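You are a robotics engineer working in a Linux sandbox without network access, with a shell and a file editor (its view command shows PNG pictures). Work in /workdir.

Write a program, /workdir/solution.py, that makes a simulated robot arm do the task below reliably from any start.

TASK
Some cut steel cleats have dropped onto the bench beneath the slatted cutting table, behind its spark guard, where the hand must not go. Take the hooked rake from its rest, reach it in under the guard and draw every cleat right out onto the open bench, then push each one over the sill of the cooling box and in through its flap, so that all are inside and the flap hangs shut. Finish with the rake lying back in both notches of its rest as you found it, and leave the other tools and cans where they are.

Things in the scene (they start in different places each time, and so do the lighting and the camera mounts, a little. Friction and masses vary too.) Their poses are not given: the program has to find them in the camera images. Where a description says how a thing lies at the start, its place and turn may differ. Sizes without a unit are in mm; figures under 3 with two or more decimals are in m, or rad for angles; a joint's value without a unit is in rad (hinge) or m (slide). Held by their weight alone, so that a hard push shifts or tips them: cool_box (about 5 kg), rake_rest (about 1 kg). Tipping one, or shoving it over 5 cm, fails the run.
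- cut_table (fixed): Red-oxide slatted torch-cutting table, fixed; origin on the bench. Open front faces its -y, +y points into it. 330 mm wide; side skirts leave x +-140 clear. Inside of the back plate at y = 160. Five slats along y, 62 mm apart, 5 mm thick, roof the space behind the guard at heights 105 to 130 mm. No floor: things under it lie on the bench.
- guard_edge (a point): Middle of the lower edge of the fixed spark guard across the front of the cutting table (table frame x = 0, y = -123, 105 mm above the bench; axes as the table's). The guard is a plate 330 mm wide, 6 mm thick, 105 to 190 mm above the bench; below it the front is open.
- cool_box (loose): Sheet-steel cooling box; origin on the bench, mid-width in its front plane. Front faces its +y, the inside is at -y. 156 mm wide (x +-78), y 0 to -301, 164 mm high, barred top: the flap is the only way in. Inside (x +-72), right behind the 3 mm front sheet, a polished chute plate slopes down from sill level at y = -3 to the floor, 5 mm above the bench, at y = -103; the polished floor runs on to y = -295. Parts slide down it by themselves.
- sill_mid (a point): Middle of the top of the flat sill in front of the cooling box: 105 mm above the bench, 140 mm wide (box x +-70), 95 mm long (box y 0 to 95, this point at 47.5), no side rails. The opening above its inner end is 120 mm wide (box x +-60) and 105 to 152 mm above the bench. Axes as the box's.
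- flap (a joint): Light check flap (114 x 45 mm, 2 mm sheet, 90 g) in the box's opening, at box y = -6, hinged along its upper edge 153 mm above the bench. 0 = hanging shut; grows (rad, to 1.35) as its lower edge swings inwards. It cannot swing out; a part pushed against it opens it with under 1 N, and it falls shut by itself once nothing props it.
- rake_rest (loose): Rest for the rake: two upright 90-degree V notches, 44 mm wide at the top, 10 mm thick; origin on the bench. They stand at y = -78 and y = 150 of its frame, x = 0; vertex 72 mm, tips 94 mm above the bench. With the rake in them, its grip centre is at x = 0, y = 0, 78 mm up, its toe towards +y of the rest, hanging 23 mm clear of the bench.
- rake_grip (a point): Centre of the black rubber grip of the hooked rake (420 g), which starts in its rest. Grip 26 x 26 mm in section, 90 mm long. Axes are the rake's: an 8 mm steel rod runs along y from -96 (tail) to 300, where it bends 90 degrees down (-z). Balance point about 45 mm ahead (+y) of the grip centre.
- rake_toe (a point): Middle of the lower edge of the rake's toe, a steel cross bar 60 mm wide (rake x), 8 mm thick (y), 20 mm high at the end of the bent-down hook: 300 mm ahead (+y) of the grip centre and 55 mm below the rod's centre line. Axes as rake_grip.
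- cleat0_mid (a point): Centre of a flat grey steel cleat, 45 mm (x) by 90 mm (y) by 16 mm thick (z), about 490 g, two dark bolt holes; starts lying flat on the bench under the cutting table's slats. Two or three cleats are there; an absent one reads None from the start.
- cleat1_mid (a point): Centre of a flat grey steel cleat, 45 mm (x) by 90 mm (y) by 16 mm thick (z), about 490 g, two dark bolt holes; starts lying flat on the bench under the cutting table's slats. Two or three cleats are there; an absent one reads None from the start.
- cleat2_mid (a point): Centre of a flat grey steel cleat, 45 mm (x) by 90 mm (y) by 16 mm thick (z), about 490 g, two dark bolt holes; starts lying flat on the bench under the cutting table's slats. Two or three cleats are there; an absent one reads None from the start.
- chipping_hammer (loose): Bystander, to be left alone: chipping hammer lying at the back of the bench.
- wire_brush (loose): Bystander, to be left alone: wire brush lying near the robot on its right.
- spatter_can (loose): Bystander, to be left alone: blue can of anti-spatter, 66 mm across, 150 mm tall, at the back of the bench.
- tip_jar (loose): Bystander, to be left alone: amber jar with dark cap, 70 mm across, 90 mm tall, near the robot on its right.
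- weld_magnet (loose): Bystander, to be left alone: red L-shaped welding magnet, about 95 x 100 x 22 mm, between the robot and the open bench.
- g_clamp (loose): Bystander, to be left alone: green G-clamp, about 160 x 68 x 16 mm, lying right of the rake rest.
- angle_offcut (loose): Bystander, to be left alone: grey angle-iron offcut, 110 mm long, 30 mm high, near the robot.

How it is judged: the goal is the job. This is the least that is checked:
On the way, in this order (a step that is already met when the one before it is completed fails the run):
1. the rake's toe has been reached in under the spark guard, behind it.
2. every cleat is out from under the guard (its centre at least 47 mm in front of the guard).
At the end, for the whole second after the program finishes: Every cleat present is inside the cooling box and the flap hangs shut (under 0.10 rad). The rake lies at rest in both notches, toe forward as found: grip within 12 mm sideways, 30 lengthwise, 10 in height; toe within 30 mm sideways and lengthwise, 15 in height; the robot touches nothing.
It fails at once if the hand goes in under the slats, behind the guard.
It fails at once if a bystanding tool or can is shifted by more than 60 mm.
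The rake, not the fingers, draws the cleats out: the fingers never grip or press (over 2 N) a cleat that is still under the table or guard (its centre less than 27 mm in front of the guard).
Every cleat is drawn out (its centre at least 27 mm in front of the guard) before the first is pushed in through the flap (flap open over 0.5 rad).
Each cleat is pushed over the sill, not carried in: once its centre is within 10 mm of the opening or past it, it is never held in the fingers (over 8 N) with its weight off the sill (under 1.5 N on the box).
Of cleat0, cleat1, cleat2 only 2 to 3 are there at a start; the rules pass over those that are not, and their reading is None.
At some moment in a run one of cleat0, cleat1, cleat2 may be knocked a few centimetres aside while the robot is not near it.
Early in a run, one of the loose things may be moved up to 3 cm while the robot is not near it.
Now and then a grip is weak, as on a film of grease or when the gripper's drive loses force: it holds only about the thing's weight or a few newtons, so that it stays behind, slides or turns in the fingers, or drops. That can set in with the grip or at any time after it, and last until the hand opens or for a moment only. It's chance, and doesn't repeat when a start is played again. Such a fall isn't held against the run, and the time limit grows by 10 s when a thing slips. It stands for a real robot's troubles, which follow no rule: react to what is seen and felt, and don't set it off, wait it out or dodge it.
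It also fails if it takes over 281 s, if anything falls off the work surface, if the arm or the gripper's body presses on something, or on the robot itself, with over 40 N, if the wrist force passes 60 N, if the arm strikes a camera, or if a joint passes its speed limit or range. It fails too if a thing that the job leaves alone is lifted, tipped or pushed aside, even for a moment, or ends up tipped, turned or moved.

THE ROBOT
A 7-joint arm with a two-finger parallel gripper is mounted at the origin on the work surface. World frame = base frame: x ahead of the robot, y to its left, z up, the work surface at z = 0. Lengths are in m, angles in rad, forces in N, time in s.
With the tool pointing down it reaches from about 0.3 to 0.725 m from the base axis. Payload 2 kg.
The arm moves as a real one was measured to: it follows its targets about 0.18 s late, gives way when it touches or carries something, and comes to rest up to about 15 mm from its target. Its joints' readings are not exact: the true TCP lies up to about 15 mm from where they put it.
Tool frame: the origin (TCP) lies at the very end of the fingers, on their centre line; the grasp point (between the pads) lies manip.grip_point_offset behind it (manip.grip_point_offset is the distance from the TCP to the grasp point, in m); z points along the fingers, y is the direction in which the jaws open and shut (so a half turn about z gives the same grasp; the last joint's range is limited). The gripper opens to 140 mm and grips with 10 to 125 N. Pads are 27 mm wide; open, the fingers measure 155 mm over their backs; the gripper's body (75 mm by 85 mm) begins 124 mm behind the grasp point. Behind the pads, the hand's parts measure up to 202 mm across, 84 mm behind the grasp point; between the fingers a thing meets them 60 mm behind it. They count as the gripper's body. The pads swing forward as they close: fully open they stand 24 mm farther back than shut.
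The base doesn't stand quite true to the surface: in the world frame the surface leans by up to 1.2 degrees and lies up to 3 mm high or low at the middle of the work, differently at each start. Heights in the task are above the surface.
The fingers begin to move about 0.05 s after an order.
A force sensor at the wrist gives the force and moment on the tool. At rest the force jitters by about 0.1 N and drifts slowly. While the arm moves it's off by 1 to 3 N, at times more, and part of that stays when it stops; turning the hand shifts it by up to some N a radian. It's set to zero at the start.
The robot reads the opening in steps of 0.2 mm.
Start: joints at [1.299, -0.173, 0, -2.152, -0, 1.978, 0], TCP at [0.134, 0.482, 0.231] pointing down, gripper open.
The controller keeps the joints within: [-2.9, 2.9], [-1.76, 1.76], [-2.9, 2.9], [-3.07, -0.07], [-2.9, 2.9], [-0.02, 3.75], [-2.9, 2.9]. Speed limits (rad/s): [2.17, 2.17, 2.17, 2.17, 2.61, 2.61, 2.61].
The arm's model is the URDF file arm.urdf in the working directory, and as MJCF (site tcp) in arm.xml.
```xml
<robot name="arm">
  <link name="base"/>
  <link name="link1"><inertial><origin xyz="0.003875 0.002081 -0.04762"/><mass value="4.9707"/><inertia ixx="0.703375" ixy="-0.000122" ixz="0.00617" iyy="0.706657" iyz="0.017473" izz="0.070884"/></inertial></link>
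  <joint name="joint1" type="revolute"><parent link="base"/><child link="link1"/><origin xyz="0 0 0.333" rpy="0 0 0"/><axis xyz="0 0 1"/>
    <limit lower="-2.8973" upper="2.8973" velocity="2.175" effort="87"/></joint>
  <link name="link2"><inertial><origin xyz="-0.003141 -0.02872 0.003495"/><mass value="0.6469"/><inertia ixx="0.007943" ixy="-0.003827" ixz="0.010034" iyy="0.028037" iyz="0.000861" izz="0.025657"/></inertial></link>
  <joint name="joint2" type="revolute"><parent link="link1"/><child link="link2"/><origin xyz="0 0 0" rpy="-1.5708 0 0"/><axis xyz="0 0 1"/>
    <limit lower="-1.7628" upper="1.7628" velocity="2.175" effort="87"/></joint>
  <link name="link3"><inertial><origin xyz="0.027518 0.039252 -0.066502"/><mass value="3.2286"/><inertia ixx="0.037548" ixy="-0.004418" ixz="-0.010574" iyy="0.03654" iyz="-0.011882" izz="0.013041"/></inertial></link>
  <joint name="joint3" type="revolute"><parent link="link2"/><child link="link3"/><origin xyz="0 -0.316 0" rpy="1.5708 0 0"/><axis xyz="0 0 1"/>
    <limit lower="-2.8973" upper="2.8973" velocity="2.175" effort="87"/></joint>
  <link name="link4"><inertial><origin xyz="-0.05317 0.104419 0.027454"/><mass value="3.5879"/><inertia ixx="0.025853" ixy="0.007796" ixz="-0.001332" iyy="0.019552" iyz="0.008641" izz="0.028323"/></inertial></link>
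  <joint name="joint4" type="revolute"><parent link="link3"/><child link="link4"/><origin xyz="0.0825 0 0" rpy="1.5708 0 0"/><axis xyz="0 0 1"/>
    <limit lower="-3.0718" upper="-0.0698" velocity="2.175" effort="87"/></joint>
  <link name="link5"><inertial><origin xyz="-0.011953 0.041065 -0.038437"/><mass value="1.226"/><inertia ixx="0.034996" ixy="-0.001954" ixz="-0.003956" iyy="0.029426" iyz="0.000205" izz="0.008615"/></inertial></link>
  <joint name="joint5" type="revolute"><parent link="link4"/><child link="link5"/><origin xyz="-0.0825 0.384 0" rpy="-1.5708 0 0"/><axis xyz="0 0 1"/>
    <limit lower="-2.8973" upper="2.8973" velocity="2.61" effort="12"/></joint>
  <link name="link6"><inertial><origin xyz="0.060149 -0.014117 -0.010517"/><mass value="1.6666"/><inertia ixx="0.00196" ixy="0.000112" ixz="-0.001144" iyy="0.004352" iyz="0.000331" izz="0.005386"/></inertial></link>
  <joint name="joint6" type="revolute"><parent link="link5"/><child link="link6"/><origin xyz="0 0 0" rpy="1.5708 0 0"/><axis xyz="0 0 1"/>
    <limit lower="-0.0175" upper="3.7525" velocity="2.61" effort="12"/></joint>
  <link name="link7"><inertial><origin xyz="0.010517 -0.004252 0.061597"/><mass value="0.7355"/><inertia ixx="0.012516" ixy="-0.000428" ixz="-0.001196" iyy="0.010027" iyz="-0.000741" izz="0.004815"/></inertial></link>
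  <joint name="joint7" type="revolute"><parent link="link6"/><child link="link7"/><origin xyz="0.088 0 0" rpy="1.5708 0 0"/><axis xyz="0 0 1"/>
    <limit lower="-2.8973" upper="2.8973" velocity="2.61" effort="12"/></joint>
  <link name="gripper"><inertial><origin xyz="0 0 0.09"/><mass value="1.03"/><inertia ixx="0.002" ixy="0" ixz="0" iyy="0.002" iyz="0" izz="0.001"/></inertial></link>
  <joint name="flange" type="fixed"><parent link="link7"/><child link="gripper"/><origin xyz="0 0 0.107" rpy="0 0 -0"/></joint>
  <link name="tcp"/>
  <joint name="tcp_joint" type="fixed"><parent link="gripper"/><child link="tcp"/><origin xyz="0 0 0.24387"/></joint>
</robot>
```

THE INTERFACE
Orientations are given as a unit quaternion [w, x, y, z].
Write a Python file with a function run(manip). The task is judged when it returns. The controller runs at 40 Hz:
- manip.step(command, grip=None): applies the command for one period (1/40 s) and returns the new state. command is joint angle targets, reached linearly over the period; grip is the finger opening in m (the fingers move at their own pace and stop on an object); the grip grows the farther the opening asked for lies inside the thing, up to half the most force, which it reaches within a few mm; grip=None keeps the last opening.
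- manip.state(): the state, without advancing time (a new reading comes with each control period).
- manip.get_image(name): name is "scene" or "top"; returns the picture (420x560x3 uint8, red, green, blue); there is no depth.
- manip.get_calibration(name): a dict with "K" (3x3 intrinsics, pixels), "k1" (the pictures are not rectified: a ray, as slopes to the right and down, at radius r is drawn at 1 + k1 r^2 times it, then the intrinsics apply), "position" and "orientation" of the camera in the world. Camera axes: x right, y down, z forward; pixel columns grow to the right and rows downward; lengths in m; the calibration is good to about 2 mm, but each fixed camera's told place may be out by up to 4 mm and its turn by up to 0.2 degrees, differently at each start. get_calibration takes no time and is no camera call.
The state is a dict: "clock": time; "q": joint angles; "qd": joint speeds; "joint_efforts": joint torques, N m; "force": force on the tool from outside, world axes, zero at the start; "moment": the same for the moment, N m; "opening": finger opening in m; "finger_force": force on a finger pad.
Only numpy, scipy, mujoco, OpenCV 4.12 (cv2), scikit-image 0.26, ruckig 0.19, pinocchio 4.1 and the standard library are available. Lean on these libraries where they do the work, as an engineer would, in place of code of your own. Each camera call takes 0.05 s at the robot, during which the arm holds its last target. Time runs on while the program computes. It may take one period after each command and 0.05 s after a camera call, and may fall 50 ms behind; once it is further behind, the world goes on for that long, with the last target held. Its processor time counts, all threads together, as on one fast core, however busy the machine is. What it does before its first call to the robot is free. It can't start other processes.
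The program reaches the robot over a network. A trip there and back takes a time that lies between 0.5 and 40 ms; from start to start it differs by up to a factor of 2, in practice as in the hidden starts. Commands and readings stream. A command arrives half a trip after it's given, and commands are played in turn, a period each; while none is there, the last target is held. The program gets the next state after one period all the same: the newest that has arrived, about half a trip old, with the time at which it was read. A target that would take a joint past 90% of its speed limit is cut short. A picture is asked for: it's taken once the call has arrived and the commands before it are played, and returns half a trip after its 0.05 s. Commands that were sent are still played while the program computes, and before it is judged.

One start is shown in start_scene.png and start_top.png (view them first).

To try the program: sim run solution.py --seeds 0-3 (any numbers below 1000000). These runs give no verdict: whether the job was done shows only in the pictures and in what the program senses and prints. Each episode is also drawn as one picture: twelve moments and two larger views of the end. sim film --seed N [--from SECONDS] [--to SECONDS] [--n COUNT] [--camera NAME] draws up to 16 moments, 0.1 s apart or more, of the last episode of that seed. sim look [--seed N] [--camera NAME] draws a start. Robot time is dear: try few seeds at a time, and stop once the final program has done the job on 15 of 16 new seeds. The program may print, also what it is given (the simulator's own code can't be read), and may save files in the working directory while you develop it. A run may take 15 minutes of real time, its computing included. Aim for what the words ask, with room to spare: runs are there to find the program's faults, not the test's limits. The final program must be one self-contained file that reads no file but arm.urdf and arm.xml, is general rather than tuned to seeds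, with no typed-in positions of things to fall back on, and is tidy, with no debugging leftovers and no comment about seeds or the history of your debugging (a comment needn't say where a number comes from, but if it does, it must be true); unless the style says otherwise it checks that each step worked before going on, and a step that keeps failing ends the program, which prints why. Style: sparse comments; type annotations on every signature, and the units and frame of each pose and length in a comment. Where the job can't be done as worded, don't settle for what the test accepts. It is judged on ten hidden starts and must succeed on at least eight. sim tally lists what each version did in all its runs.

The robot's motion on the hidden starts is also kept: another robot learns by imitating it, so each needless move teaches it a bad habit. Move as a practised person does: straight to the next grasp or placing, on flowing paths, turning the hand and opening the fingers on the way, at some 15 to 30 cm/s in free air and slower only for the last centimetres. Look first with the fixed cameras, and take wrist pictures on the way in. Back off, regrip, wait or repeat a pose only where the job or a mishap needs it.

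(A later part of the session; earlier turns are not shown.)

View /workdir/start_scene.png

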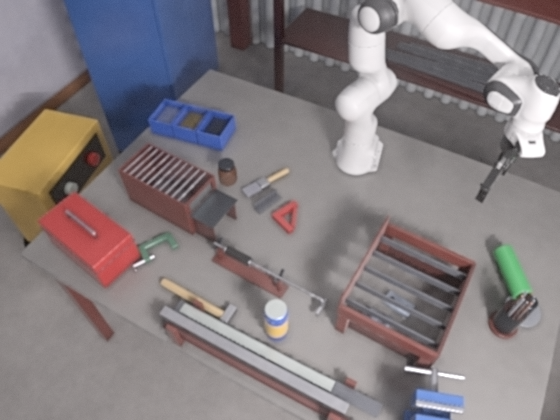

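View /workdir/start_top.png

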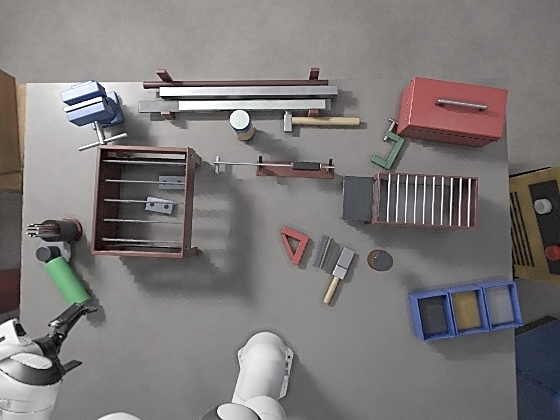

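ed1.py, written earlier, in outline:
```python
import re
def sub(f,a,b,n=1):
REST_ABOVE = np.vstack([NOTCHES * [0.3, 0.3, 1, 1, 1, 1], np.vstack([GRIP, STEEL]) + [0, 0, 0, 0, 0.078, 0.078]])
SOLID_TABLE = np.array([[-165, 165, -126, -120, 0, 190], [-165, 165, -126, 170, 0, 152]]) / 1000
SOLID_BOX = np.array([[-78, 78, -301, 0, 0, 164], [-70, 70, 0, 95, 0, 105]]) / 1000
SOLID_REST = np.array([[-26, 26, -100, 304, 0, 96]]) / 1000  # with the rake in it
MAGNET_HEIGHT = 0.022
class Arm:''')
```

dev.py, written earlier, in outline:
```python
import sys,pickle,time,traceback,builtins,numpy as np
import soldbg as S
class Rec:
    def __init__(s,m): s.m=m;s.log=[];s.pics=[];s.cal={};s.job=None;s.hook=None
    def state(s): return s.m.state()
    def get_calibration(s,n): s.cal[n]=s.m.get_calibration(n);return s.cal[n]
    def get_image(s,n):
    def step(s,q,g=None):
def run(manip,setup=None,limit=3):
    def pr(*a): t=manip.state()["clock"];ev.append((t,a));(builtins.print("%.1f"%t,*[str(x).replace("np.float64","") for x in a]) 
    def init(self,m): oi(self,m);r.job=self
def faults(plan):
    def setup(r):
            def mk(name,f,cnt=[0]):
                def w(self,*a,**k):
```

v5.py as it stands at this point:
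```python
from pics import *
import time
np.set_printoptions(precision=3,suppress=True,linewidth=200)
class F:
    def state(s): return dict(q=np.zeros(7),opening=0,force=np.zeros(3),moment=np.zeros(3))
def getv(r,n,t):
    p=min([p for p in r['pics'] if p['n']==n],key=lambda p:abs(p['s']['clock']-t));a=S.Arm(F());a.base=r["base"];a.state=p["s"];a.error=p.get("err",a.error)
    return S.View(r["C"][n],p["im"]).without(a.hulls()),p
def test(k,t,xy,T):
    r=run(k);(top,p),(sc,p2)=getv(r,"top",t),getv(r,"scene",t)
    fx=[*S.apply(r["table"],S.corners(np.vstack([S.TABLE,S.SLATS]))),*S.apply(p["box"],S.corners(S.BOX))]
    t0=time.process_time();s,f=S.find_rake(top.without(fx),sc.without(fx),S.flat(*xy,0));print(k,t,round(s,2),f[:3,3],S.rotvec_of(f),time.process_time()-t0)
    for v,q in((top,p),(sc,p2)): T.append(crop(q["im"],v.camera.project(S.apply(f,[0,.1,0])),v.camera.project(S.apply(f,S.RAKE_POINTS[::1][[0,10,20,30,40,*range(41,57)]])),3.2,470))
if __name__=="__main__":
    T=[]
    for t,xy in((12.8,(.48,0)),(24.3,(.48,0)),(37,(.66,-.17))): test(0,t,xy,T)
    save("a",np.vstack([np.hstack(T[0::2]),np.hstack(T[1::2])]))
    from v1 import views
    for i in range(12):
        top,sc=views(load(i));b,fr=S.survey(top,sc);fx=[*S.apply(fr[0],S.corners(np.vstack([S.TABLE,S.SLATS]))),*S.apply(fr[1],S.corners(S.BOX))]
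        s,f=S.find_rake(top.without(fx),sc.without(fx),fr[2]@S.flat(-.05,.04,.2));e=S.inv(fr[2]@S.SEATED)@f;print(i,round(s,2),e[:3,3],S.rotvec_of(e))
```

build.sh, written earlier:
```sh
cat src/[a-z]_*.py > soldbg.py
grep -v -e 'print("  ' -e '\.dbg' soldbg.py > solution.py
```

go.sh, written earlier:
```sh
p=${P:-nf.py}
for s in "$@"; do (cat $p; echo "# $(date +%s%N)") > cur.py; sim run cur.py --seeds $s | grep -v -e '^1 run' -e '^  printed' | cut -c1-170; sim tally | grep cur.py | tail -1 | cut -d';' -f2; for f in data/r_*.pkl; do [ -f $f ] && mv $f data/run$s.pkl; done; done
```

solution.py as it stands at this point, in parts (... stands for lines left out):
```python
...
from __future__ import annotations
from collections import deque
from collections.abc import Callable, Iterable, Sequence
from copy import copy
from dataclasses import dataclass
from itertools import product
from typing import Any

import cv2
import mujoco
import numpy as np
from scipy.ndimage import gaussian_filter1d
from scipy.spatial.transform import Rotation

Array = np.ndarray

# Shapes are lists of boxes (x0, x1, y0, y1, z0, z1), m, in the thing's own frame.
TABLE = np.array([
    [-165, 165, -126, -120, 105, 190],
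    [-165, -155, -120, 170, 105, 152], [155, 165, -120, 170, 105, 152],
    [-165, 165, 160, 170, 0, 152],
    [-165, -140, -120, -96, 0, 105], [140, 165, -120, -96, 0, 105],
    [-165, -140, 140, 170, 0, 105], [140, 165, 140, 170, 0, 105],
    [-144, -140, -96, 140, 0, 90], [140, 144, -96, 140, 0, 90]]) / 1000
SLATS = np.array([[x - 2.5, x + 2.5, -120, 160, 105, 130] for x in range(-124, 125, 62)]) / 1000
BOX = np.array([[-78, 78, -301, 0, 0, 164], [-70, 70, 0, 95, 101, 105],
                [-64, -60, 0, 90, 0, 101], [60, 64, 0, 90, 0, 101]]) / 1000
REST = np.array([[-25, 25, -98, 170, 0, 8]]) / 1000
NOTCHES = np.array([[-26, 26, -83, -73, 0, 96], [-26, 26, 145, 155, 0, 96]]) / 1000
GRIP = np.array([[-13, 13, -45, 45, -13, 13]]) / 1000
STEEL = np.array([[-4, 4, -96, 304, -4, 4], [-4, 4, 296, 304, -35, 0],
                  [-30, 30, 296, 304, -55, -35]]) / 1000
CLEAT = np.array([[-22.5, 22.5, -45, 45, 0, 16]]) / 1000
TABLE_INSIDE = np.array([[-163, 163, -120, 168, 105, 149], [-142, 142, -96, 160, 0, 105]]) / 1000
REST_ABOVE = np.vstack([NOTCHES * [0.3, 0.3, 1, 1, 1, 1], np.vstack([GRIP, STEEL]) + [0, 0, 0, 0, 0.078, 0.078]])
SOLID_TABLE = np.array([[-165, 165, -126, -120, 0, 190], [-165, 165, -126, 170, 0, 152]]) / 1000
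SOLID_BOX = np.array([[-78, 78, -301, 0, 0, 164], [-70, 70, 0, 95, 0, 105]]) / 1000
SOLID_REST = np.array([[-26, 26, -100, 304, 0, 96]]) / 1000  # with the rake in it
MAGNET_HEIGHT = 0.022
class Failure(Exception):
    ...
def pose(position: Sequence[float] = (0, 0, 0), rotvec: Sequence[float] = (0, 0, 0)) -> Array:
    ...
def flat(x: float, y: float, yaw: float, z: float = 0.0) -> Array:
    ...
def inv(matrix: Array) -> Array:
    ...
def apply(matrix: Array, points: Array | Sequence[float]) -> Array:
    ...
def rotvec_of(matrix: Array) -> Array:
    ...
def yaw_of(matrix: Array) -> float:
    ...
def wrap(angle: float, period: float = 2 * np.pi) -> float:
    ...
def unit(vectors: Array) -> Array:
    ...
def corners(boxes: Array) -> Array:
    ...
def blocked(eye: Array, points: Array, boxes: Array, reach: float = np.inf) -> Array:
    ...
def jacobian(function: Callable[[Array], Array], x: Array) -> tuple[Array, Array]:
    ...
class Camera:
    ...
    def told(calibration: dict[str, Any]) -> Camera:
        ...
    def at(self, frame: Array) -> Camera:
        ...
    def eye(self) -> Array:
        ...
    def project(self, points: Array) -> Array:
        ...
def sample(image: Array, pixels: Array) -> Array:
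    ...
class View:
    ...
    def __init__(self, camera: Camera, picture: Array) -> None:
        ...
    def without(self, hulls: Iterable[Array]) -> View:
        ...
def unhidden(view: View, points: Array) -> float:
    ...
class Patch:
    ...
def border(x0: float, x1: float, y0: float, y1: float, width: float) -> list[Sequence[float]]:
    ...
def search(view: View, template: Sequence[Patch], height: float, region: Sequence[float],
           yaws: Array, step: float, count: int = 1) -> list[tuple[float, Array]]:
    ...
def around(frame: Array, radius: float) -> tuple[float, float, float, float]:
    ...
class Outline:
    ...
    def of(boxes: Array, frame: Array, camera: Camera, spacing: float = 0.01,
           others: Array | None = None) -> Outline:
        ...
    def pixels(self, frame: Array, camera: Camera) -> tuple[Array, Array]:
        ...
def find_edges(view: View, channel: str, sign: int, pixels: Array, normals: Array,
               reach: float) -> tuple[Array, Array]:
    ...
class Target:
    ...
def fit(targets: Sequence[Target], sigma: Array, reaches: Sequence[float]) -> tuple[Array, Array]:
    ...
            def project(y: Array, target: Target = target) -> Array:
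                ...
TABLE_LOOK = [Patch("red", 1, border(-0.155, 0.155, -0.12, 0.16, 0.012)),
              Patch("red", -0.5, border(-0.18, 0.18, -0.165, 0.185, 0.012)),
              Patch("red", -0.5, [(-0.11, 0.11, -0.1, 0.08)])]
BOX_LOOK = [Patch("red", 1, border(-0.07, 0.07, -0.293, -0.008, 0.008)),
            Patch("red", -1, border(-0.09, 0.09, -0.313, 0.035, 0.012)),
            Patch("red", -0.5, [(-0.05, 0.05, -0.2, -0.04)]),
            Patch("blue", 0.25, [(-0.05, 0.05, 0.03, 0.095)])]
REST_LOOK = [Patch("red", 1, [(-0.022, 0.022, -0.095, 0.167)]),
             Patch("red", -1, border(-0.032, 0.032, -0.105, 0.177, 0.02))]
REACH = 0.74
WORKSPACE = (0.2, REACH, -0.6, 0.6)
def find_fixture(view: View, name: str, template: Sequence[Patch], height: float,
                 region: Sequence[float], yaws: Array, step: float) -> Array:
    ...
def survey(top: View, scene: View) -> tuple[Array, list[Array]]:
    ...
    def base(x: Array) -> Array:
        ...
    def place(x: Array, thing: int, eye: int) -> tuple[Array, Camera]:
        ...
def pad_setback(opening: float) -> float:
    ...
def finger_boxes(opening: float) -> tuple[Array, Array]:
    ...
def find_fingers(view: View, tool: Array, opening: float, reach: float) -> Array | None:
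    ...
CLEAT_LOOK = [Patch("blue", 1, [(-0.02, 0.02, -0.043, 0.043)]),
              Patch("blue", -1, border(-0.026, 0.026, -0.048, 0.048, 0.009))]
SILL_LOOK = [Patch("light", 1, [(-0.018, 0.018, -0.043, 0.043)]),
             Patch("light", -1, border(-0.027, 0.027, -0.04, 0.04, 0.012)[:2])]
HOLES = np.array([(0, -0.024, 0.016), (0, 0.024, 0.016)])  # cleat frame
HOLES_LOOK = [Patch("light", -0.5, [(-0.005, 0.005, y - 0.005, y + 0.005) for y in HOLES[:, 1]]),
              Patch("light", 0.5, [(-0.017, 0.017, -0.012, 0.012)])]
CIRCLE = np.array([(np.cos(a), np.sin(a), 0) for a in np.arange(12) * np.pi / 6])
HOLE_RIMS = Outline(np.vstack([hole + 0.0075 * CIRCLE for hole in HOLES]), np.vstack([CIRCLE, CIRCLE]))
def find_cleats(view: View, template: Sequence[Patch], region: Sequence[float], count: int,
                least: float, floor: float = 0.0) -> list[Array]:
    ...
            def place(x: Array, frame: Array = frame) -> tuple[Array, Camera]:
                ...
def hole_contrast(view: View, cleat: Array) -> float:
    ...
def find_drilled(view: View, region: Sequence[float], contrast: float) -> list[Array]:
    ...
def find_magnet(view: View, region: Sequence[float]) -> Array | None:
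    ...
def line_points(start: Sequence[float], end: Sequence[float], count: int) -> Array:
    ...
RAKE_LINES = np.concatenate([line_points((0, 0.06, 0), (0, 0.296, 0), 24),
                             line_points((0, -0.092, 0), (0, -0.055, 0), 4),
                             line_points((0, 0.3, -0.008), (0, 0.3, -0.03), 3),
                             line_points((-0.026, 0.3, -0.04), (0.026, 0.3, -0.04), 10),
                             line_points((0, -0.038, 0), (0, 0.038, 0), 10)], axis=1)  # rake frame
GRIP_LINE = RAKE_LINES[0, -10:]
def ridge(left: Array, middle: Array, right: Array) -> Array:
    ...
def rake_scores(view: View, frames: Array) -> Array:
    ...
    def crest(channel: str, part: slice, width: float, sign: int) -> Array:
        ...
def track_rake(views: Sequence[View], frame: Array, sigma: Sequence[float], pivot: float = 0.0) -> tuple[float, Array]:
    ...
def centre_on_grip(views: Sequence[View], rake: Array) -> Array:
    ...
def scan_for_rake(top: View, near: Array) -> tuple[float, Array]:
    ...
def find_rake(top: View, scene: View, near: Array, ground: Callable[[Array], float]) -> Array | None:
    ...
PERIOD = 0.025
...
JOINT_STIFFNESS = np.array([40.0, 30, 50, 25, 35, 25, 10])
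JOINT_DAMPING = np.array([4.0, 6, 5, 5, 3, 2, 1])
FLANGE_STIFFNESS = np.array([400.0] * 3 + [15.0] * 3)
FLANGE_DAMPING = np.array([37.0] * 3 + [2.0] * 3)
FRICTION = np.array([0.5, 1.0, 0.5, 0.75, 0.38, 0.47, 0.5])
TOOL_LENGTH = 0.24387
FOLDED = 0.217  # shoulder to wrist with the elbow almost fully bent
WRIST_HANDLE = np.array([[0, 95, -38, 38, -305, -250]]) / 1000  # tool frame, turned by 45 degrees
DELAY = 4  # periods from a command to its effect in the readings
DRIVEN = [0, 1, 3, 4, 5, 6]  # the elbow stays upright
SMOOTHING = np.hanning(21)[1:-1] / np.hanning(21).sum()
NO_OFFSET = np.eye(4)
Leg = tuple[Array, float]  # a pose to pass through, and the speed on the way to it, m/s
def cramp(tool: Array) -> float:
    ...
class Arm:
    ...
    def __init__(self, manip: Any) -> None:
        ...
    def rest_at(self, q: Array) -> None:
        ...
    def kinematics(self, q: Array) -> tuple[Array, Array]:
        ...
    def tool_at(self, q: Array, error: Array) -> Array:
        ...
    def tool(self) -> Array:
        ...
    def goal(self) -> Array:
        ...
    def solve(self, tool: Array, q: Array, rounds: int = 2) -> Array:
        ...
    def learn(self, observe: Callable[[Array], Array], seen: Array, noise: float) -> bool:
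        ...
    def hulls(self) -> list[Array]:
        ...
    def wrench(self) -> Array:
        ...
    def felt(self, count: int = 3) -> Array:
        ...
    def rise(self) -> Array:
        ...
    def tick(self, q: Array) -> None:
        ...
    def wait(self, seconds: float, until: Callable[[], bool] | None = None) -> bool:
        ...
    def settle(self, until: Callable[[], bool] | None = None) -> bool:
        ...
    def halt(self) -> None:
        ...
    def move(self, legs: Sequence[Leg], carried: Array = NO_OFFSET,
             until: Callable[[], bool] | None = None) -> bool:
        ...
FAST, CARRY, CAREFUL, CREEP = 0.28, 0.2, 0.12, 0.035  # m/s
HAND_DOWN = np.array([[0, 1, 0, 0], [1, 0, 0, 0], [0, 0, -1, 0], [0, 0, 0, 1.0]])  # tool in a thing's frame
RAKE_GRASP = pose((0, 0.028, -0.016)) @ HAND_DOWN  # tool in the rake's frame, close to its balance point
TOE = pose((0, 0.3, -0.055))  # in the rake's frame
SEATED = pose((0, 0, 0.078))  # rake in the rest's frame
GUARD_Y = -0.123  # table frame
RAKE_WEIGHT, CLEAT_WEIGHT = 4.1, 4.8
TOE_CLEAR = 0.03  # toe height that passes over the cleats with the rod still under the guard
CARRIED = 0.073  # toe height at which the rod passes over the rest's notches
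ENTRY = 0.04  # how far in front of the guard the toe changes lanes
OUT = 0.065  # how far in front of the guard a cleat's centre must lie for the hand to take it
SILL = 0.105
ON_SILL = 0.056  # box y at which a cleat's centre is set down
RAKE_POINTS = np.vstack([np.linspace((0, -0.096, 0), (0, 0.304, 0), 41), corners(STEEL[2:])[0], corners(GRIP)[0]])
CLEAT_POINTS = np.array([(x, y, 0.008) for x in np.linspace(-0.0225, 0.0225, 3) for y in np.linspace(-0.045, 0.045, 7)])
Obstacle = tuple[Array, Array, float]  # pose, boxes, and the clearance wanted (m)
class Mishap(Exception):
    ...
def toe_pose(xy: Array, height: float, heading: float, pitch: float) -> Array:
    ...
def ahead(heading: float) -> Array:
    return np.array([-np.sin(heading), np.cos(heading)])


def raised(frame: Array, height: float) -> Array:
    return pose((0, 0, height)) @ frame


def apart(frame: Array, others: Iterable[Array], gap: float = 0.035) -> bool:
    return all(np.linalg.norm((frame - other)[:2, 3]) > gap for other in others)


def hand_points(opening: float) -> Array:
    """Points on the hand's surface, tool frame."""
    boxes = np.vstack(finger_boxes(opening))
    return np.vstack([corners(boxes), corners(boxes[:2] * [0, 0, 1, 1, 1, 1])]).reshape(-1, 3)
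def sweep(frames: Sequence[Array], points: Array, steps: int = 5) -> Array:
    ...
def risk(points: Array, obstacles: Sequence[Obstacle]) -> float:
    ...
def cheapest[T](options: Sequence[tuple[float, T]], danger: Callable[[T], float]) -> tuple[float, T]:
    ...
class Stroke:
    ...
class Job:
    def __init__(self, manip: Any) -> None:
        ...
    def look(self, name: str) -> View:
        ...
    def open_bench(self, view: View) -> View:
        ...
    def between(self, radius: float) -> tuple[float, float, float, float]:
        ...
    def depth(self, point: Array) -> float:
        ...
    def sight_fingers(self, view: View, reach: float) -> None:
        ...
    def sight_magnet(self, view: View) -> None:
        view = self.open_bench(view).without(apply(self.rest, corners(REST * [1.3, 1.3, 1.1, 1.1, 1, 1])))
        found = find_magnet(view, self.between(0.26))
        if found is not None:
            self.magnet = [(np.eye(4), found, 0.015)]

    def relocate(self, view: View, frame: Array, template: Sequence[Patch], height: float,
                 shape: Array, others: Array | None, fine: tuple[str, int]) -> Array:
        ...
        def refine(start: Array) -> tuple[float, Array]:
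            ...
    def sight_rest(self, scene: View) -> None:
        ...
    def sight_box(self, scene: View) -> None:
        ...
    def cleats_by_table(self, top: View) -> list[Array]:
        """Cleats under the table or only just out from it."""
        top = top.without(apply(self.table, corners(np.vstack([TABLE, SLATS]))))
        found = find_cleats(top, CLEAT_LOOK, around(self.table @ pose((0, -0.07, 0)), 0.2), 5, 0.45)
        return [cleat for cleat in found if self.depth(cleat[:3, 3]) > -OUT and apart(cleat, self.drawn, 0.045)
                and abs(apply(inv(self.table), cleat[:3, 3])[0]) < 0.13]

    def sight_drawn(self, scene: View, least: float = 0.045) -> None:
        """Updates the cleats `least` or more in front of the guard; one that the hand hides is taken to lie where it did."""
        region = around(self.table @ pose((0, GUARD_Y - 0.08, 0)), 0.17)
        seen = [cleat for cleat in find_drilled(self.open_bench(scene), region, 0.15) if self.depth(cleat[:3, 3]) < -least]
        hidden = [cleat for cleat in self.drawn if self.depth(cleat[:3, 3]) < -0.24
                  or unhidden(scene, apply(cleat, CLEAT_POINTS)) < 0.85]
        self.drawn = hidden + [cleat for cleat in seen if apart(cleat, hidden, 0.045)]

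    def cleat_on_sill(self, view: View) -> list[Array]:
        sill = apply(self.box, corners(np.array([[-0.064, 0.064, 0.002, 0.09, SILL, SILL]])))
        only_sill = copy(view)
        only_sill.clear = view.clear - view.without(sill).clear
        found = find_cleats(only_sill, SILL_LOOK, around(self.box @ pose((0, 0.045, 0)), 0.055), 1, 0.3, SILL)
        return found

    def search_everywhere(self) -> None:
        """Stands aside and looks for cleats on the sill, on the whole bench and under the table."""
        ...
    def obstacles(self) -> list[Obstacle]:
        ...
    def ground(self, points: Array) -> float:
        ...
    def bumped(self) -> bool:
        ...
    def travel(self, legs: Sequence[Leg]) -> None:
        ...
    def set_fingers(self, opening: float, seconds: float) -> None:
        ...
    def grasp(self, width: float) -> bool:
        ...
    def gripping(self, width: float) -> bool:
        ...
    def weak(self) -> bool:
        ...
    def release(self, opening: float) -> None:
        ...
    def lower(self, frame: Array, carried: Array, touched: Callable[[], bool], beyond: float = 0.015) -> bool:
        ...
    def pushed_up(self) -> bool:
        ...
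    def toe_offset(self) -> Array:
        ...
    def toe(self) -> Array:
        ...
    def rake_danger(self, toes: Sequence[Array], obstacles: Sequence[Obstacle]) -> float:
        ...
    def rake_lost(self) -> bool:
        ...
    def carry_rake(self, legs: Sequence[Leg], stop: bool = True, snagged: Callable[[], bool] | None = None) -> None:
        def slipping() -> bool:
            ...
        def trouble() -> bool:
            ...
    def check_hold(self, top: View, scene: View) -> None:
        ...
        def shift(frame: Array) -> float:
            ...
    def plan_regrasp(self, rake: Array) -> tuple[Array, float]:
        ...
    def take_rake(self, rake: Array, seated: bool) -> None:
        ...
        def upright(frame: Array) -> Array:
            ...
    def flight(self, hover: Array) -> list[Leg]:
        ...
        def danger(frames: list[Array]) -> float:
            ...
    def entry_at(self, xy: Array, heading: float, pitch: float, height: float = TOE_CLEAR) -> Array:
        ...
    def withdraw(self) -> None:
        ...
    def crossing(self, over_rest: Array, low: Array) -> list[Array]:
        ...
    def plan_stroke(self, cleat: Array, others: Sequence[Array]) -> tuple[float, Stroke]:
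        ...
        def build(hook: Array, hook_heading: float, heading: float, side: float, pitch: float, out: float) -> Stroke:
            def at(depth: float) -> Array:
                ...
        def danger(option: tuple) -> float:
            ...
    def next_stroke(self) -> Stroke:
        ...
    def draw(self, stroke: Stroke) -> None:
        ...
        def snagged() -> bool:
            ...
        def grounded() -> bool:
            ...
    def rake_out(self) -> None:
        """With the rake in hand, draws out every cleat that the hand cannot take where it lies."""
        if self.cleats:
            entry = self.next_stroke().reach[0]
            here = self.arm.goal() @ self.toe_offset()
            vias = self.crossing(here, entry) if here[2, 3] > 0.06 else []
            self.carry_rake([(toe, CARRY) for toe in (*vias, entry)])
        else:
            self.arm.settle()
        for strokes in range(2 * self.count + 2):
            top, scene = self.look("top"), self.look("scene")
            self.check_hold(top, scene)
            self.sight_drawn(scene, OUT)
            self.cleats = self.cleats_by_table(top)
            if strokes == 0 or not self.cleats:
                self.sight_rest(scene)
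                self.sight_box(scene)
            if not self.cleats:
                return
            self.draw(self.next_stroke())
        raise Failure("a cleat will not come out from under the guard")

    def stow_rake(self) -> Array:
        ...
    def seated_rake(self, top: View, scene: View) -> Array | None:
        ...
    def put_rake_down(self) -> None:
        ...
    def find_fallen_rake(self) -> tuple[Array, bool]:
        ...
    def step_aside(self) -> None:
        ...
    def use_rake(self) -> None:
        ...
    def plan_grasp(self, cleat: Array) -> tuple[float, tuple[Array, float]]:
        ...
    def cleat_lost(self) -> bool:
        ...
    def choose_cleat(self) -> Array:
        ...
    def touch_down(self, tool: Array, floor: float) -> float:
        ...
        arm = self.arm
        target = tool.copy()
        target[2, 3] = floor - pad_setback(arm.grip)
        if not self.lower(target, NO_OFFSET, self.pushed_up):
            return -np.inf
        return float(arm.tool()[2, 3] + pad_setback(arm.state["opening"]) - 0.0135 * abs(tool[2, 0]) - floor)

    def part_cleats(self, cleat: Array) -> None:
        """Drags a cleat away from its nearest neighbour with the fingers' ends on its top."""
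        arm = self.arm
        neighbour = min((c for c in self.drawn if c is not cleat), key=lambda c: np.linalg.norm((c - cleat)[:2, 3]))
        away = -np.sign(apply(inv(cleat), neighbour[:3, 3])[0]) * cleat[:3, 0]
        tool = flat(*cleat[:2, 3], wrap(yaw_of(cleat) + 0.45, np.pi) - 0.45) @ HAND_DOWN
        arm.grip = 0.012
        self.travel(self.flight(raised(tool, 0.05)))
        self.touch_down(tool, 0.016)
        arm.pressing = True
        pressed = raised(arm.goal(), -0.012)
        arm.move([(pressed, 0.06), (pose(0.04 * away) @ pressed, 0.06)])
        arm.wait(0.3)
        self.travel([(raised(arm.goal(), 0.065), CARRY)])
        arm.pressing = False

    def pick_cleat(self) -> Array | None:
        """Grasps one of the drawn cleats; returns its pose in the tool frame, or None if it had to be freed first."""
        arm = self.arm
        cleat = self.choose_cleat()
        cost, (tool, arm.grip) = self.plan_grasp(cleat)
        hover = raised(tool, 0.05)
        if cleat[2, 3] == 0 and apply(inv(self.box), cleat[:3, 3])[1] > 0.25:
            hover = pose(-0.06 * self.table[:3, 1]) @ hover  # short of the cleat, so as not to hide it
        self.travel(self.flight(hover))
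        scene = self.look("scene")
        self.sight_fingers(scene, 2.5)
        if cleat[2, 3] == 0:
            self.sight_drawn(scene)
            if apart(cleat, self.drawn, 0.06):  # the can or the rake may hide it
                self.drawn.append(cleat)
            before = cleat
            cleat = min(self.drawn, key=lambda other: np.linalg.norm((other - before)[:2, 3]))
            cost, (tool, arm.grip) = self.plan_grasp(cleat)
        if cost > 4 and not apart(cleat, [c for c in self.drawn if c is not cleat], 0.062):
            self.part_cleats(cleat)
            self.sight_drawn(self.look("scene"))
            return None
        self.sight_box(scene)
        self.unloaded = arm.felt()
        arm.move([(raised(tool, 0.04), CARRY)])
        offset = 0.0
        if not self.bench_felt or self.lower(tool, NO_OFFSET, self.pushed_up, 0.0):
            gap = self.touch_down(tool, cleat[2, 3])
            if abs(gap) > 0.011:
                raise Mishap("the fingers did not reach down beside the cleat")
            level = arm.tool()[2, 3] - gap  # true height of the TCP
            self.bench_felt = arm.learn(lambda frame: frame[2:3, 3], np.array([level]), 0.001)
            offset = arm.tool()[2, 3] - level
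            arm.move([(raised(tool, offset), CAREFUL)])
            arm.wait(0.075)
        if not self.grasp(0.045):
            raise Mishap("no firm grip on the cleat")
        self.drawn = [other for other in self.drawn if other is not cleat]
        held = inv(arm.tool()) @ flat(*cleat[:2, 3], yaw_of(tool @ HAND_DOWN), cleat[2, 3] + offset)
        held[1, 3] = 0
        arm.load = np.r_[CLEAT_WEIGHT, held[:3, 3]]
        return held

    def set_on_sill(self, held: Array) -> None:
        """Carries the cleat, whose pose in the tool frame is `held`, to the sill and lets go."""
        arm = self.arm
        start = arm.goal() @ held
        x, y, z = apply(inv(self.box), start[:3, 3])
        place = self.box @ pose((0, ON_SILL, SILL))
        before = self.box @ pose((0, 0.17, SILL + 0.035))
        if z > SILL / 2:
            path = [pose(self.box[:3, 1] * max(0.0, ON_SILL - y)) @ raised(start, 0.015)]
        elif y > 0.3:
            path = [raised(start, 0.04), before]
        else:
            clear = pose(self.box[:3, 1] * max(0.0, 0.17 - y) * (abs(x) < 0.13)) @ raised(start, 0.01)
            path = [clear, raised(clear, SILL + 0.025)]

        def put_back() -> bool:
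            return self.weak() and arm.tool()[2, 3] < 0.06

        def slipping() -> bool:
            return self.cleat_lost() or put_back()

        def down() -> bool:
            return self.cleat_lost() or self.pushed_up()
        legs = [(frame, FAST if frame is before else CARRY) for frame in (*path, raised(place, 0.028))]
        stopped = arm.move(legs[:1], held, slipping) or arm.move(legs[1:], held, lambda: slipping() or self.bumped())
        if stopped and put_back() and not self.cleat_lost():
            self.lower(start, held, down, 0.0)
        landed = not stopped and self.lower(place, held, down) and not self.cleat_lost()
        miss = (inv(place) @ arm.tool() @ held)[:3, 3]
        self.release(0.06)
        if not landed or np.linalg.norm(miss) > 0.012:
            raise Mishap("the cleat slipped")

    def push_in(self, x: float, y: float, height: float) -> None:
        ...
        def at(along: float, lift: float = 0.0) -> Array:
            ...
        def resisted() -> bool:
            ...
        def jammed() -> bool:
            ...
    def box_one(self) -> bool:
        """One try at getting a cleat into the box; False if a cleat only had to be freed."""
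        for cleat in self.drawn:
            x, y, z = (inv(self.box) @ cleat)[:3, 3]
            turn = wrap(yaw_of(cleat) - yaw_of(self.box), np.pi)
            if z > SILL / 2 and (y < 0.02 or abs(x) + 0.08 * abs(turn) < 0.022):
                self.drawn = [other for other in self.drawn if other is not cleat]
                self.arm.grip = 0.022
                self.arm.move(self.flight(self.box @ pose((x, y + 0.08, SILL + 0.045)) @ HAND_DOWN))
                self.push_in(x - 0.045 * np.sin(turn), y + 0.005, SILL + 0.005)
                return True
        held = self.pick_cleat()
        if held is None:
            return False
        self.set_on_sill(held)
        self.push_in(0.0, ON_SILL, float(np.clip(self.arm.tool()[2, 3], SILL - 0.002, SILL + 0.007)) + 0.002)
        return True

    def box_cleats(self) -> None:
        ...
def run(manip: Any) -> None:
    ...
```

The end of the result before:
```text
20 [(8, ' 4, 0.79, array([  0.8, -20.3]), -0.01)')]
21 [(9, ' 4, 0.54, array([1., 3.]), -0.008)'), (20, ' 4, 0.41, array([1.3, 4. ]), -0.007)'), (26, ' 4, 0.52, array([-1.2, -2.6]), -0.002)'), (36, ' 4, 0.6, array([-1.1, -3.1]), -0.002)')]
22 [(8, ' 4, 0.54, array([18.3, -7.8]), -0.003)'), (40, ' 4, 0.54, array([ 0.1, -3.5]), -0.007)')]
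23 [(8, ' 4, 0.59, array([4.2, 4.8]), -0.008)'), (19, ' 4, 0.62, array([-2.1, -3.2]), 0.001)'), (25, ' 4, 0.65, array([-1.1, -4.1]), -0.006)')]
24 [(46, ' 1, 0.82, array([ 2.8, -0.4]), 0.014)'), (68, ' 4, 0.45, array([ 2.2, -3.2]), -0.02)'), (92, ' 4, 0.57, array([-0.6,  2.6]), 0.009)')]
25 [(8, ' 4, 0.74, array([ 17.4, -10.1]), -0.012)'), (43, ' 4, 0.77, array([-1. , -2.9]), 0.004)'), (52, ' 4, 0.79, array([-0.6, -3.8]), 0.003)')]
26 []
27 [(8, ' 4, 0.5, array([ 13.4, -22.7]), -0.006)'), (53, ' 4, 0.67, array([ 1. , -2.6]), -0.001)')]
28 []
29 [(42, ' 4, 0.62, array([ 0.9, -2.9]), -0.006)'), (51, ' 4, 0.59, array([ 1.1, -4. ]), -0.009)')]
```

```bash
cd /workdir && cat > ed10.py <<'E'
from ed1 import *
sub(D,'''        if found is not None:
            self.magnet''','''        if found is None:
            return
        margin = corners(found + [-0.01, 0.01, -0.01, 0.01, 0.02, 0]).reshape(-1, 3)
        if not self.magnet or unhidden(view, margin) > 0.99:
            self.magnet''')
sub(D,'''            self.sight_drawn(scene, OUT)
''','''            self.sight_drawn(scene, OUT)
            self.sight_magnet(scene)
''')
E
python ed10.py; sh build.sh
cat > fc.py <<'E'
import sys
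sys.path.insert(0,"/workdir")
import dev,numpy as np
S=dev.S
ob=S.Job.box_cleats
def bc(self):
    for _ in range(1):
        d=sorted(self.drawn,key=lambda c:c[0,3]);a,b=d[0],d[1]
        fake=a.copy();fake[:2,3]=2*a[:2,3]-b[:2,3];self.drawn=[a,fake];self.part_cleats(a)
        self.drawn=d;self.search_everywhere();S.print("set up",[c[:2,3] for c in d],[c[:2,3] for c in self.drawn])
    ob(self)
S.Job.box_cleats=bc
def run(manip): dev.run(manip,dev.faults([("set_on_sill",1,0.1,"weak",99),("set_on_sill",3,1.6,"drop",0.5)]),8)
E
P=fc.py sh go.sh 29 | grep -v -e stroke -e 'toe touch' -e grasp
```

```text
seed 29: ran (36.17 s, 1.26 s of it while the program computed)
  peaks (forces smoothed over 0.04 s; joint_speed as a share of its limit): {'wrist_N': 18.08, 'joint_speed': 0.49}
    7.8   hold 0.57 [ 0.9 -0.  -4. ]
    13.9   hold 0.52 [-1.2  0.  -3.4]
    19.8   hold 0.56 [-0.4 -0.1  0.1]
    25.8   hold 0.56 [0.6 1.1 4. ]
    28.8   stow [1.1 0.4 0. ]
    30.2   seated [0.716 0.811] [ 1.   0.6 -0.3]
    Traceback (most recent call last):
      File "/workdir/dev.py", line 25, in run
        try: S.run(r)
             ~~~~~^^^
      File "/workdir/soldbg.py", line 1627, in run
        job.box_cleats()
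        ~~~~~~~~~~~~~~^^
      File "/workdir/cur.py", line 9, in bc
        fake=a.copy();fake[:2,3]=2*a[:2,3]-b[:2,3];self.drawn=[a,fake];self.part_cleats(a)
                                                                       ~~~~~~~~~~~~~~~~^^^
      File "/workdir/soldbg.py", line 1466, in part_cleats
        self.travel([(raised(arm.goal(), 0.065), CARRY)])
        ~~~~~~~~~~~^^^^^^^^^^^^^^^^^^^^^^^^^^^^^^^^^^^^^^
      File "/workdir/soldbg.py", line 1018, in travel
        raise Mishap("the hand ran into something")
    soldbg.Mishap: the hand ran into something
seed 29 drawn, picture: /workdir/pics/film_40_29.png
 peak wrist force 18 N, highest fall 0 mm, largest shift of a thing to be left alone 0 mm
```

```bash
cd /workdir && cat > ed11.py <<'E'
from ed1 import *
sub(D,'''        self.travel([(raised(arm.goal(), 0.065), CARRY)])
        arm.pressing = False
''','''        arm.move([(raised(arm.goal(), 0.065), CARRY)])
        arm.pressing = False
        self.travel([(pose(-0.06 * self.table[:3, 1]) @ arm.goal(), CARRY)])
''')
E
python ed11.py; sh build.sh;P=fc.py sh go.sh 29 | grep -v -e stroke -e 'toe touch' -e grasp -e hold
```

```text
seed 29: ran (104.68 s, 3.44 s of it while the program computed)
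  peaks (forces smoothed over 0.04 s; joint_speed as a share of its limit): {'wrist_N': 18.1, 'joint_speed': 0.49}
    28.6   stow [1.5 0.2 2.4]
    30.0   seated [0.715 0.797] [1.4 1.2 0.3]
    38.0   on sill [0.039] []
    38.1   everywhere [(1.14, 0.59), (0.98, 0.66), (0.92, 0.59)]
    38.1 set up [array([0.31 , 0.093]), array([0.387, 0.054]), array([0.482, 0.085])] [array([0.479, 0.083]), array([0.351, 0.091]), array([0.391, 0.053])]
    40.5   pick 0.0 [3.2 2. ] 0.07
    42.0   touch -0.4
    42.7 INJECT weak
    43.2   sill [  41.1  381.3 -106.3]
    43.5 the cleat slipped; looking again
    46.5   on sill [0.039] []
    46.6   everywhere [(1.16, 0.56), (0.98, 0.64), (0.92, 0.61)]
    49.0   pick 0.0 [3.  1.9] 0.07
    53.6   sill [ 0.6 -1.8 -0. ]
    56.3   drag 26 True
    58.2   pick 0.0 [-38.4  40.2] 0.07
    59.7   touch 16.4
    59.7 the fingers did not reach down beside the cleat; looking again
    62.7   on sill [0.082] []
    62.8   everywhere [(0.98, 0.64), (0.91, 0.57)]
    65.4   pick 0.0 [ 45.2 -37.2] 0.07
    66.5   touch 16.1
    66.5 the fingers did not reach down beside the cleat; looking again
    69.3   on sill [0.08] []
    69.4   everywhere [(0.97, 0.6), (0.91, 0.61)]
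    72.0   pick 0.0 [ 44.8 -36.8] 0.07
    73.1   touch 16.1
    73.1 the fingers did not reach down beside the cleat; looking again
    75.9   on sill [0.083] []
    76.0   everywhere [(1.0, 0.63), (0.91, 0.66)]
    78.6   pick 1.41 [2.7 3.5] 0.07
    82.2 INJECT drop
    82.5   sill [ 2.8 61.3 38.1]
    82.7 the cleat slipped; looking again
    84.5   on sill [0.082] []
    84.6   everywhere [(1.14, 0.64), (1.12, 0.68)]
    86.9   pick 0.0 [ 2.6 -0.1] 0.07
    91.4   sill [ 1.1 -1.9 -0.4]
    94.1   drag 25 True
    95.5   pick 0.56 [0. 0.] 0.07
    99.4   sill [ 0.5 -2.4  0.1]
    102.0   drag 24 True
    103.0   on sill [0.083] []
    103.0 done
seed 29 drawn, picture: /workdir/pics/film_41_29.png
 peak wrist force 18 N, highest fall 98 mm, largest shift of a thing to be left alone 0 mm
```

```bash
cd /workdir && cat > ed12.py <<'E'
from ed1 import *
s=open(D).read();i=s.index("    def sight_drawn");j=s.index("    def cleat_on_sill")
s=s[:i]+'''    def sight_drawn(self, scene: View, least: float = 0.045) -> None:
        """Updates the cleats `least` or more in front of the guard; one not seen is taken to lie where it did."""
        scene = self.open_bench(scene)
        seen = [cleat for cleat in find_drilled(scene, around(self.table @ pose((0, GUARD_Y - 0.08, 0)), 0.17), 0.15)
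                if unhidden(scene, apply(cleat, CLEAT_POINTS)) > 0.85 or apart(cleat, self.drawn, 0.06)]
        print("  drawn", find_drilled.dbg)
        gaps = np.array([[distance(old, new) for new in seen] for old in self.drawn]).reshape(len(self.drawn), len(seen))
        matched = [i for i, j in zip(*linear_sum_assignment(np.minimum(gaps, 0.075))) if gaps[i, j] < 0.075]
        unseen = [old for i, old in enumerate(self.drawn) if i not in matched]
        self.drawn = [cleat for cleat in unseen + seen if self.depth(cleat[:3, 3]) < -least]

'''+s[j:];open(D,"w").write(s)
sub(A,"from scipy.spatial","from scipy.optimize import linear_sum_assignment\nfrom scipy.spatial")
sub(D,'''def apart(frame: Array, others: Iterable[Array], gap: float = 0.035) -> bool:
    return all(np.linalg.norm((frame - other)[:2, 3]) > gap for other in others)
''','''def distance(frame: Array, other: Array) -> float:
    """Seen from above."""
    return float(np.linalg.norm((frame - other)[:2, 3]))


def apart(frame: Array, others: Iterable[Array], gap: float) -> bool:
    return all(distance(frame, other) > gap for other in others)
''')
sub(D,'''            if apart(cleat, self.drawn, 0.06):  # the can or the rake may hide it
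                self.drawn.append(cleat)
            before = cleat
            cleat = min(self.drawn, key=lambda other: np.linalg.norm((other - before)[:2, 3]))
''','''            if apart(cleat, self.drawn, 0.075):
                raise Mishap("the cleat is no longer where the hand can take it")
            before = cleat
            cleat = nearest(before, self.drawn)
''')
sub(D,'''def apart(''','''def nearest(frame: Array, others: Iterable[Array]) -> Array:
    return min(others, key=lambda other: distance(frame, other))


def apart(''')
sub(D,'''    def part_cleats(self, cleat: Array) -> None:
        """Drags a cleat away from its nearest neighbour with the fingers' ends on its top."""
        arm = self.arm
        neighbour = min((c for c in self.drawn if c is not cleat), key=lambda c: np.linalg.norm((c - cleat)[:2, 3]))
''','''    def part_cleats(self, cleat: Array, neighbour: Array) -> None:
        """Drags a cleat away from its neighbour with the fingers' ends on its top."""
        arm = self.arm
''')
sub(D,'''        if cost > 4 and not apart(cleat, [c for c in self.drawn if c is not cleat], 0.062):
            self.part_cleats(cleat)
''','''        others = [other for other in self.drawn if other is not cleat]
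        if cost > 4 and not apart(cleat, others, 0.062):
            self.part_cleats(cleat, nearest(cleat, others))
''')
sub(D,'''        self.drawn = [other for other in self.drawn if other is not cleat]
        held =''','''        self.drawn = others
        held =''')
E
python ed12.py; sh build.sh
cat > fc.py <<'E'
import sys
sys.path.insert(0,"/workdir")
import dev,numpy as np
S=dev.S
ob=S.Job.box_cleats
def bc(self):
    d=sorted(self.drawn,key=lambda c:c[0,3]);a,b=d[0],d[1];keep=d
    fake=a.copy();fake[:2,3]=2*a[:2,3]-b[:2,3];self.part_cleats(a,fake)
    self.search_everywhere();S.print("set up",[c[:2,3] for c in d],[c[:2,3] for c in self.drawn])
    ob(self)
S.Job.box_cleats=bc
def run(manip): dev.run(manip,None,8)
E
python - <<'E'
import sys;sys.path.insert(0,"/workdir")
from v5 import *
for k in range(20,29):
    r=run(k);t=[t for t,e in r["ev"] if "seated" in e][-1];v,p=getv(r,"scene",t)
    print(k,[(c[:2,3],round(S.yaw_of(c),2)) for c in S.find_drilled(v.without([S.apply(r["table"],S.corners(S.TABLE)).reshape(-1,3)]),S.around(r["table"]@S.pose((0,-.2,0)),.17),.15)])
E
```

```text
20 [(array([0.536, 0.158]), 0.0), (array([0.436, 0.157]), -0.07)]
21 [(array([0.411, 0.073]), -0.03), (array([0.325, 0.079]), -0.12)]
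22 [(array([0.353, 0.103]), -0.02), (array([0.526, 0.107]), 0.03), (array([0.435, 0.106]), -0.01)]
23 [(array([0.507, 0.128]), -0.1), (array([0.6  , 0.122]), -0.06)]
24 [(array([0.521, 0.161]), -0.14), (array([0.59 , 0.161]), -0.07), (array([0.429, 0.165]), -0.07)]
25 [(array([0.5  , 0.068]), -0.01), (array([0.321, 0.073]), -0.11), (array([0.409, 0.071]), -0.06)]
26 [(array([0.541, 0.108]), 0.1), (array([0.436, 0.102]), 0.0), (array([0.341, 0.101]), -0.04)]
27 [(array([0.505, 0.11 ]), -0.02), (array([0.405, 0.113]), -0.13), (array([0.323, 0.114]), -0.16)]
28 [(array([0.53 , 0.171]), -0.09), (array([0.375, 0.184]), -0.07)]
```

```bash
cd /workdir && P=fc.py sh go.sh 22 | grep -v -e stroke -e 'toe touch' -e grasp -e hold
```

```text
seed 22: ran (89.18 s, 2.23 s of it while the program computed)
  peaks (forces smoothed over 0.04 s; joint_speed as a share of its limit): {'wrist_N': 18.08, 'joint_speed': 0.53}
    27.6   stow [-0.3 -0.4  0.4]
    29.0   seated [0.785 0.666] [-0.   1.7  0.1]
    36.9   on sill [0.224] []
    37.0   everywhere [(1.15, 0.69), (0.98, 0.63), (0.95, 0.66), (0.79, -0.08), (0.56, -0.09)]
    37.0 set up [array([0.353, 0.103]), array([0.435, 0.106]), array([0.526, 0.107])] [array([0.526, 0.107]), array([0.415, 0.082]), array([0.416, 0.129])]
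    39.5   pick 0.0 [-0.2  0.7] 0.07
    40.8   touch 1.7
    42.1   sill [ 58.  424.  -99.1]
    42.4 the cleat slipped; looking again
    45.4   on sill [0.236] []
    45.5   everywhere [(1.16, 0.67), (0.99, 0.63), (0.95, 0.61), (0.79, -0.06), (0.54, -0.16)]
    48.0   pick 0.0 [0.2 0.1] 0.07
    52.7   sill [ 0.5 -1.9 -0.7]
    55.4   drag 30 True
    57.6   pick 7.43 [ 23.1 -23. ] 0.058
    64.8   pick 6.81 [0.1 0.2] 0.058
    69.5   pick 0.03 [-0.   0.1] 0.07
    74.2   sill [ 0.8 -2.1 -1.6]
    76.9   drag 30 True
    79.1   pick 0.0 [-0.1 -0.1] 0.07
    83.8   sill [ 0.6 -2.5 -1.4]
    86.6   drag 31 True
    87.6   on sill [0.125] []
    87.6 done
seed 22 drawn, picture: /workdir/pics/film_42_22.png
 peak wrist force 18 N, highest fall 21 mm, largest shift of a thing to be left alone 0 mm
```

```bash
cd /workdir && cat > d8.py <<'E'
from v5 import *
r=run(22);T=[]
for n,t in(("top",37),("scene",57.6),("scene",62),("scene",64.8),("scene",69.5),("top",45.4)):
    v,p=getv(r,n,t);c=np.array([.42,.1,0.]) if t!=45.4 else S.apply(p["box"],[0,.05,.1]);T.append(crop(p["im"],v.camera.project(c),np.zeros((0,2)),3.5,310))
save("a",np.hstack(T))
print([(round(l["s"]["clock"],2),round(l["s"]["finger_force"],1),round(l["s"]["opening"]*1000,1)) for l in r["log"] if 41.2<l["s"]["clock"]<42.3][::2])
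print([e for e in r["ev"] if 56<e[0]<70])
E
python d8.py
```

View /workdir/pics/a.png

```text
[(41.22, 0.0, 51.5), (41.27, 0.0, 45.7), (41.32, 61.5, 41.7), (41.37, 62.8, 41.7), (41.42, 63.0, 41.7), (41.47, 63.1, 41.7), (41.52, 63.1, 41.7), (41.57, 15.5, 44.2), (41.62, 12.5, 44.4), (41.67, 11.7, 44.4), (41.72, 10.4, 44.4), (41.77, 9.3, 44.4), (41.82, 9.3, 44.4), (41.87, 9.6, 44.4), (41.92, 10.0, 44.4), (41.97, 10.5, 44.4), (42.02, 11.6, 44.2), (42.07, 11.9, 44.2), (42.12, 12.1, 44.2), (42.17, 12.3, 44.2), (42.22, 12.2, 44.2), (42.27, 0.0, 47.4)]
[(57.6417, "('  drawn', [(0.78, 0.28), (0.7, 0.34)])"), (57.6417, "('  pick', 7.43, array([ 23.1, -23. ]), 0.058)"), (62.75, "('  drawn', [(0.83, 0.3), (0.6, 0.36)])"), (64.8, "('  drawn', [(0.83, 0.31), (0.61, 0.33)])"), (64.8, "('  pick', 6.81, array([0.1, 0.2]), 0.058)"), (68.85, "('  drawn', [(1.02, 0.34), (0.84, 0.36)])"), (69.5083, "('  drawn', [(0.98, 0.33), (0.8, 0.35)])"), (69.5083, "('  pick', 0.03, array([-0. ,  0.1]), 0.07)"), (69.5833, "('  reloc', 4, 0.58, array([-0.1, -1.4]), -0.001)")]
```

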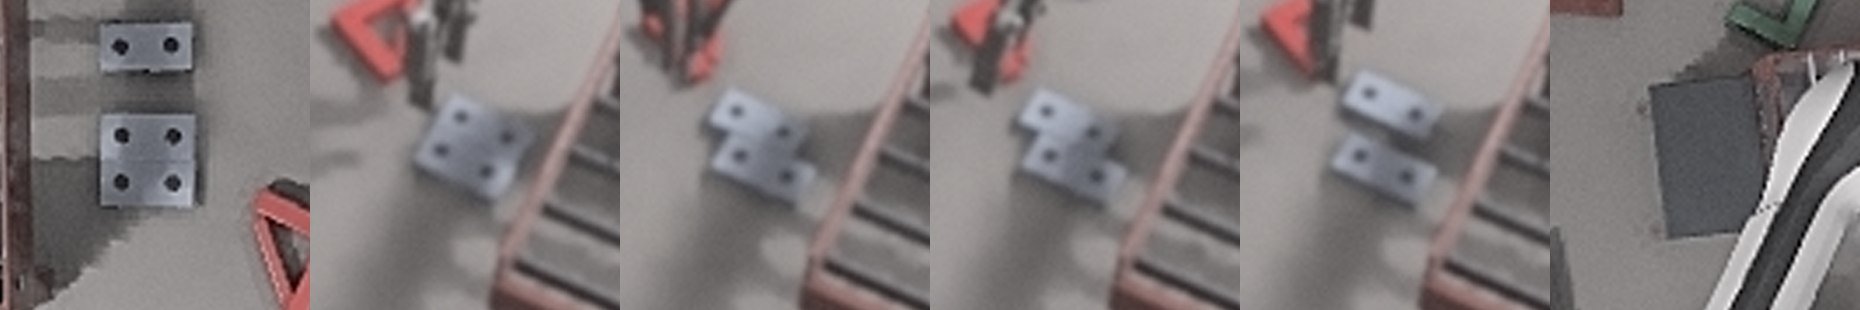

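```bash
cd /workdir && python -m black --version; python -m pyflakes --version; python -m ruff --version; sed -i 's/0.055), 1, 0.3, SILL)/0.055), 1, 0.36, SILL)/' src/d_task.py; sh build.sh; wc solution.py; for f in src/*.py; do grep -nv -e 'print("  ' -e '\.dbg' $f | awk -v f=$f '{l=$0; sub(/^[0-9]+:/,"",l); if (length(l)>120) print f":"$0}'; done; grep -n "print(" solution.py
```

```text
4.1.0 Python 3.13.15 on Linux
 1621 10336 84094 solution.py
src/b_vision.py:393:        return ridge(*(sign * sample(view.channels[channel], at[:, part] + s * across[:, part]) for s in (-width, 0, width)))
src/d_task.py:167:        guess = search(view, template, height, around(frame, 0.045), yaw_of(frame) + np.linspace(-0.2, 0.2, 9), 0.006)[0][1]
src/d_task.py:196:        gaps = np.array([[distance(old, new) for new in seen] for old in self.drawn]).reshape(len(self.drawn), len(seen))
src/d_task.py:216:        self.drawn = self.cleat_on_sill(top) + [c for c in find_drilled(bench, region, 0.3) if self.depth(c[:3, 3]) < -0.05]
src/d_task.py:321:        sigma = (0.002, 0.012, 0.005, 0.08, 0.01, 0.01) if abs(self.roll) < 0.7 else (0.005, 0.012, 0.002, 0.01, 0.01, 0.08)
src/d_task.py:371:        self.hold = inv(pose((0, *held[1:3, 3]), (rotvec_of(held @ HAND_DOWN)[0], 0, 0)) @ HAND_DOWN) @ pose(rotvec=(0, self.roll, 0))
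src/d_task.py:445:        for heading, follow, side, pitch, out in product(facing + np.linspace(-0.3, 0.3, 13), (0, 0.6), (0, -0.01, 0.01),
src/d_task.py:451:            cost = (8 * (heading - facing) ** 2 + 60 * max(0, abs(lie - hook_heading) - 0.2) ** 2 + 3 * abs(hook_heading - heading)
src/d_task.py:477:                    + 0.5 * risk(sweep([cleat, stroke.result], CLEAT_POINTS * [0.9, 0.9, 1], 8), [(other, CLEAT, 0.006) for other in others])
src/d_task.py:488:        for cleat in sorted(self.cleats, key=lambda c: np.linalg.norm(self.entry_at(c[:2, 3], facing, 0)[:2, 3] - here)):
src/d_task.py:586:                lying = [(3 * abs(turn) + 10 * on, toe_pose(toe[:2, 3] + on * ahead(yaw_of(toe)), 0, yaw_of(toe) + turn, -0.12))
src/d_task.py:653:                    (centre @ pose((side * (opening - 0.053) / 0.017, along, 0.003), (lean, 0, 0)) @ HAND_DOWN, opening))
src/d_task.py:654:                   for opening, along, side, lean in product((0.07, 0.058), (0, -0.014, 0.014, -0.028, 0.028), (0, -0.008, 0.008), (0, 0.2, -0.2))]
src/d_task.py:665:        return min(self.drawn, key=lambda cleat: self.plan_grasp(cleat)[0] - 0.5 * np.linalg.norm(cleat[:3, 3] - eye) - 100 * cleat[2, 3])
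1413:                print(f"{mishap}; taking it up again")
1605:                            print(f"only {inside} of {self.count} cleats were felt to go in, but none is seen outside")
1609:                print(f"{mishap}; looking again")
1619:        print("done")
1621:        print(f"stopped: {failure}")
python3.13: No module named black
python3.13: No module named ruff
```

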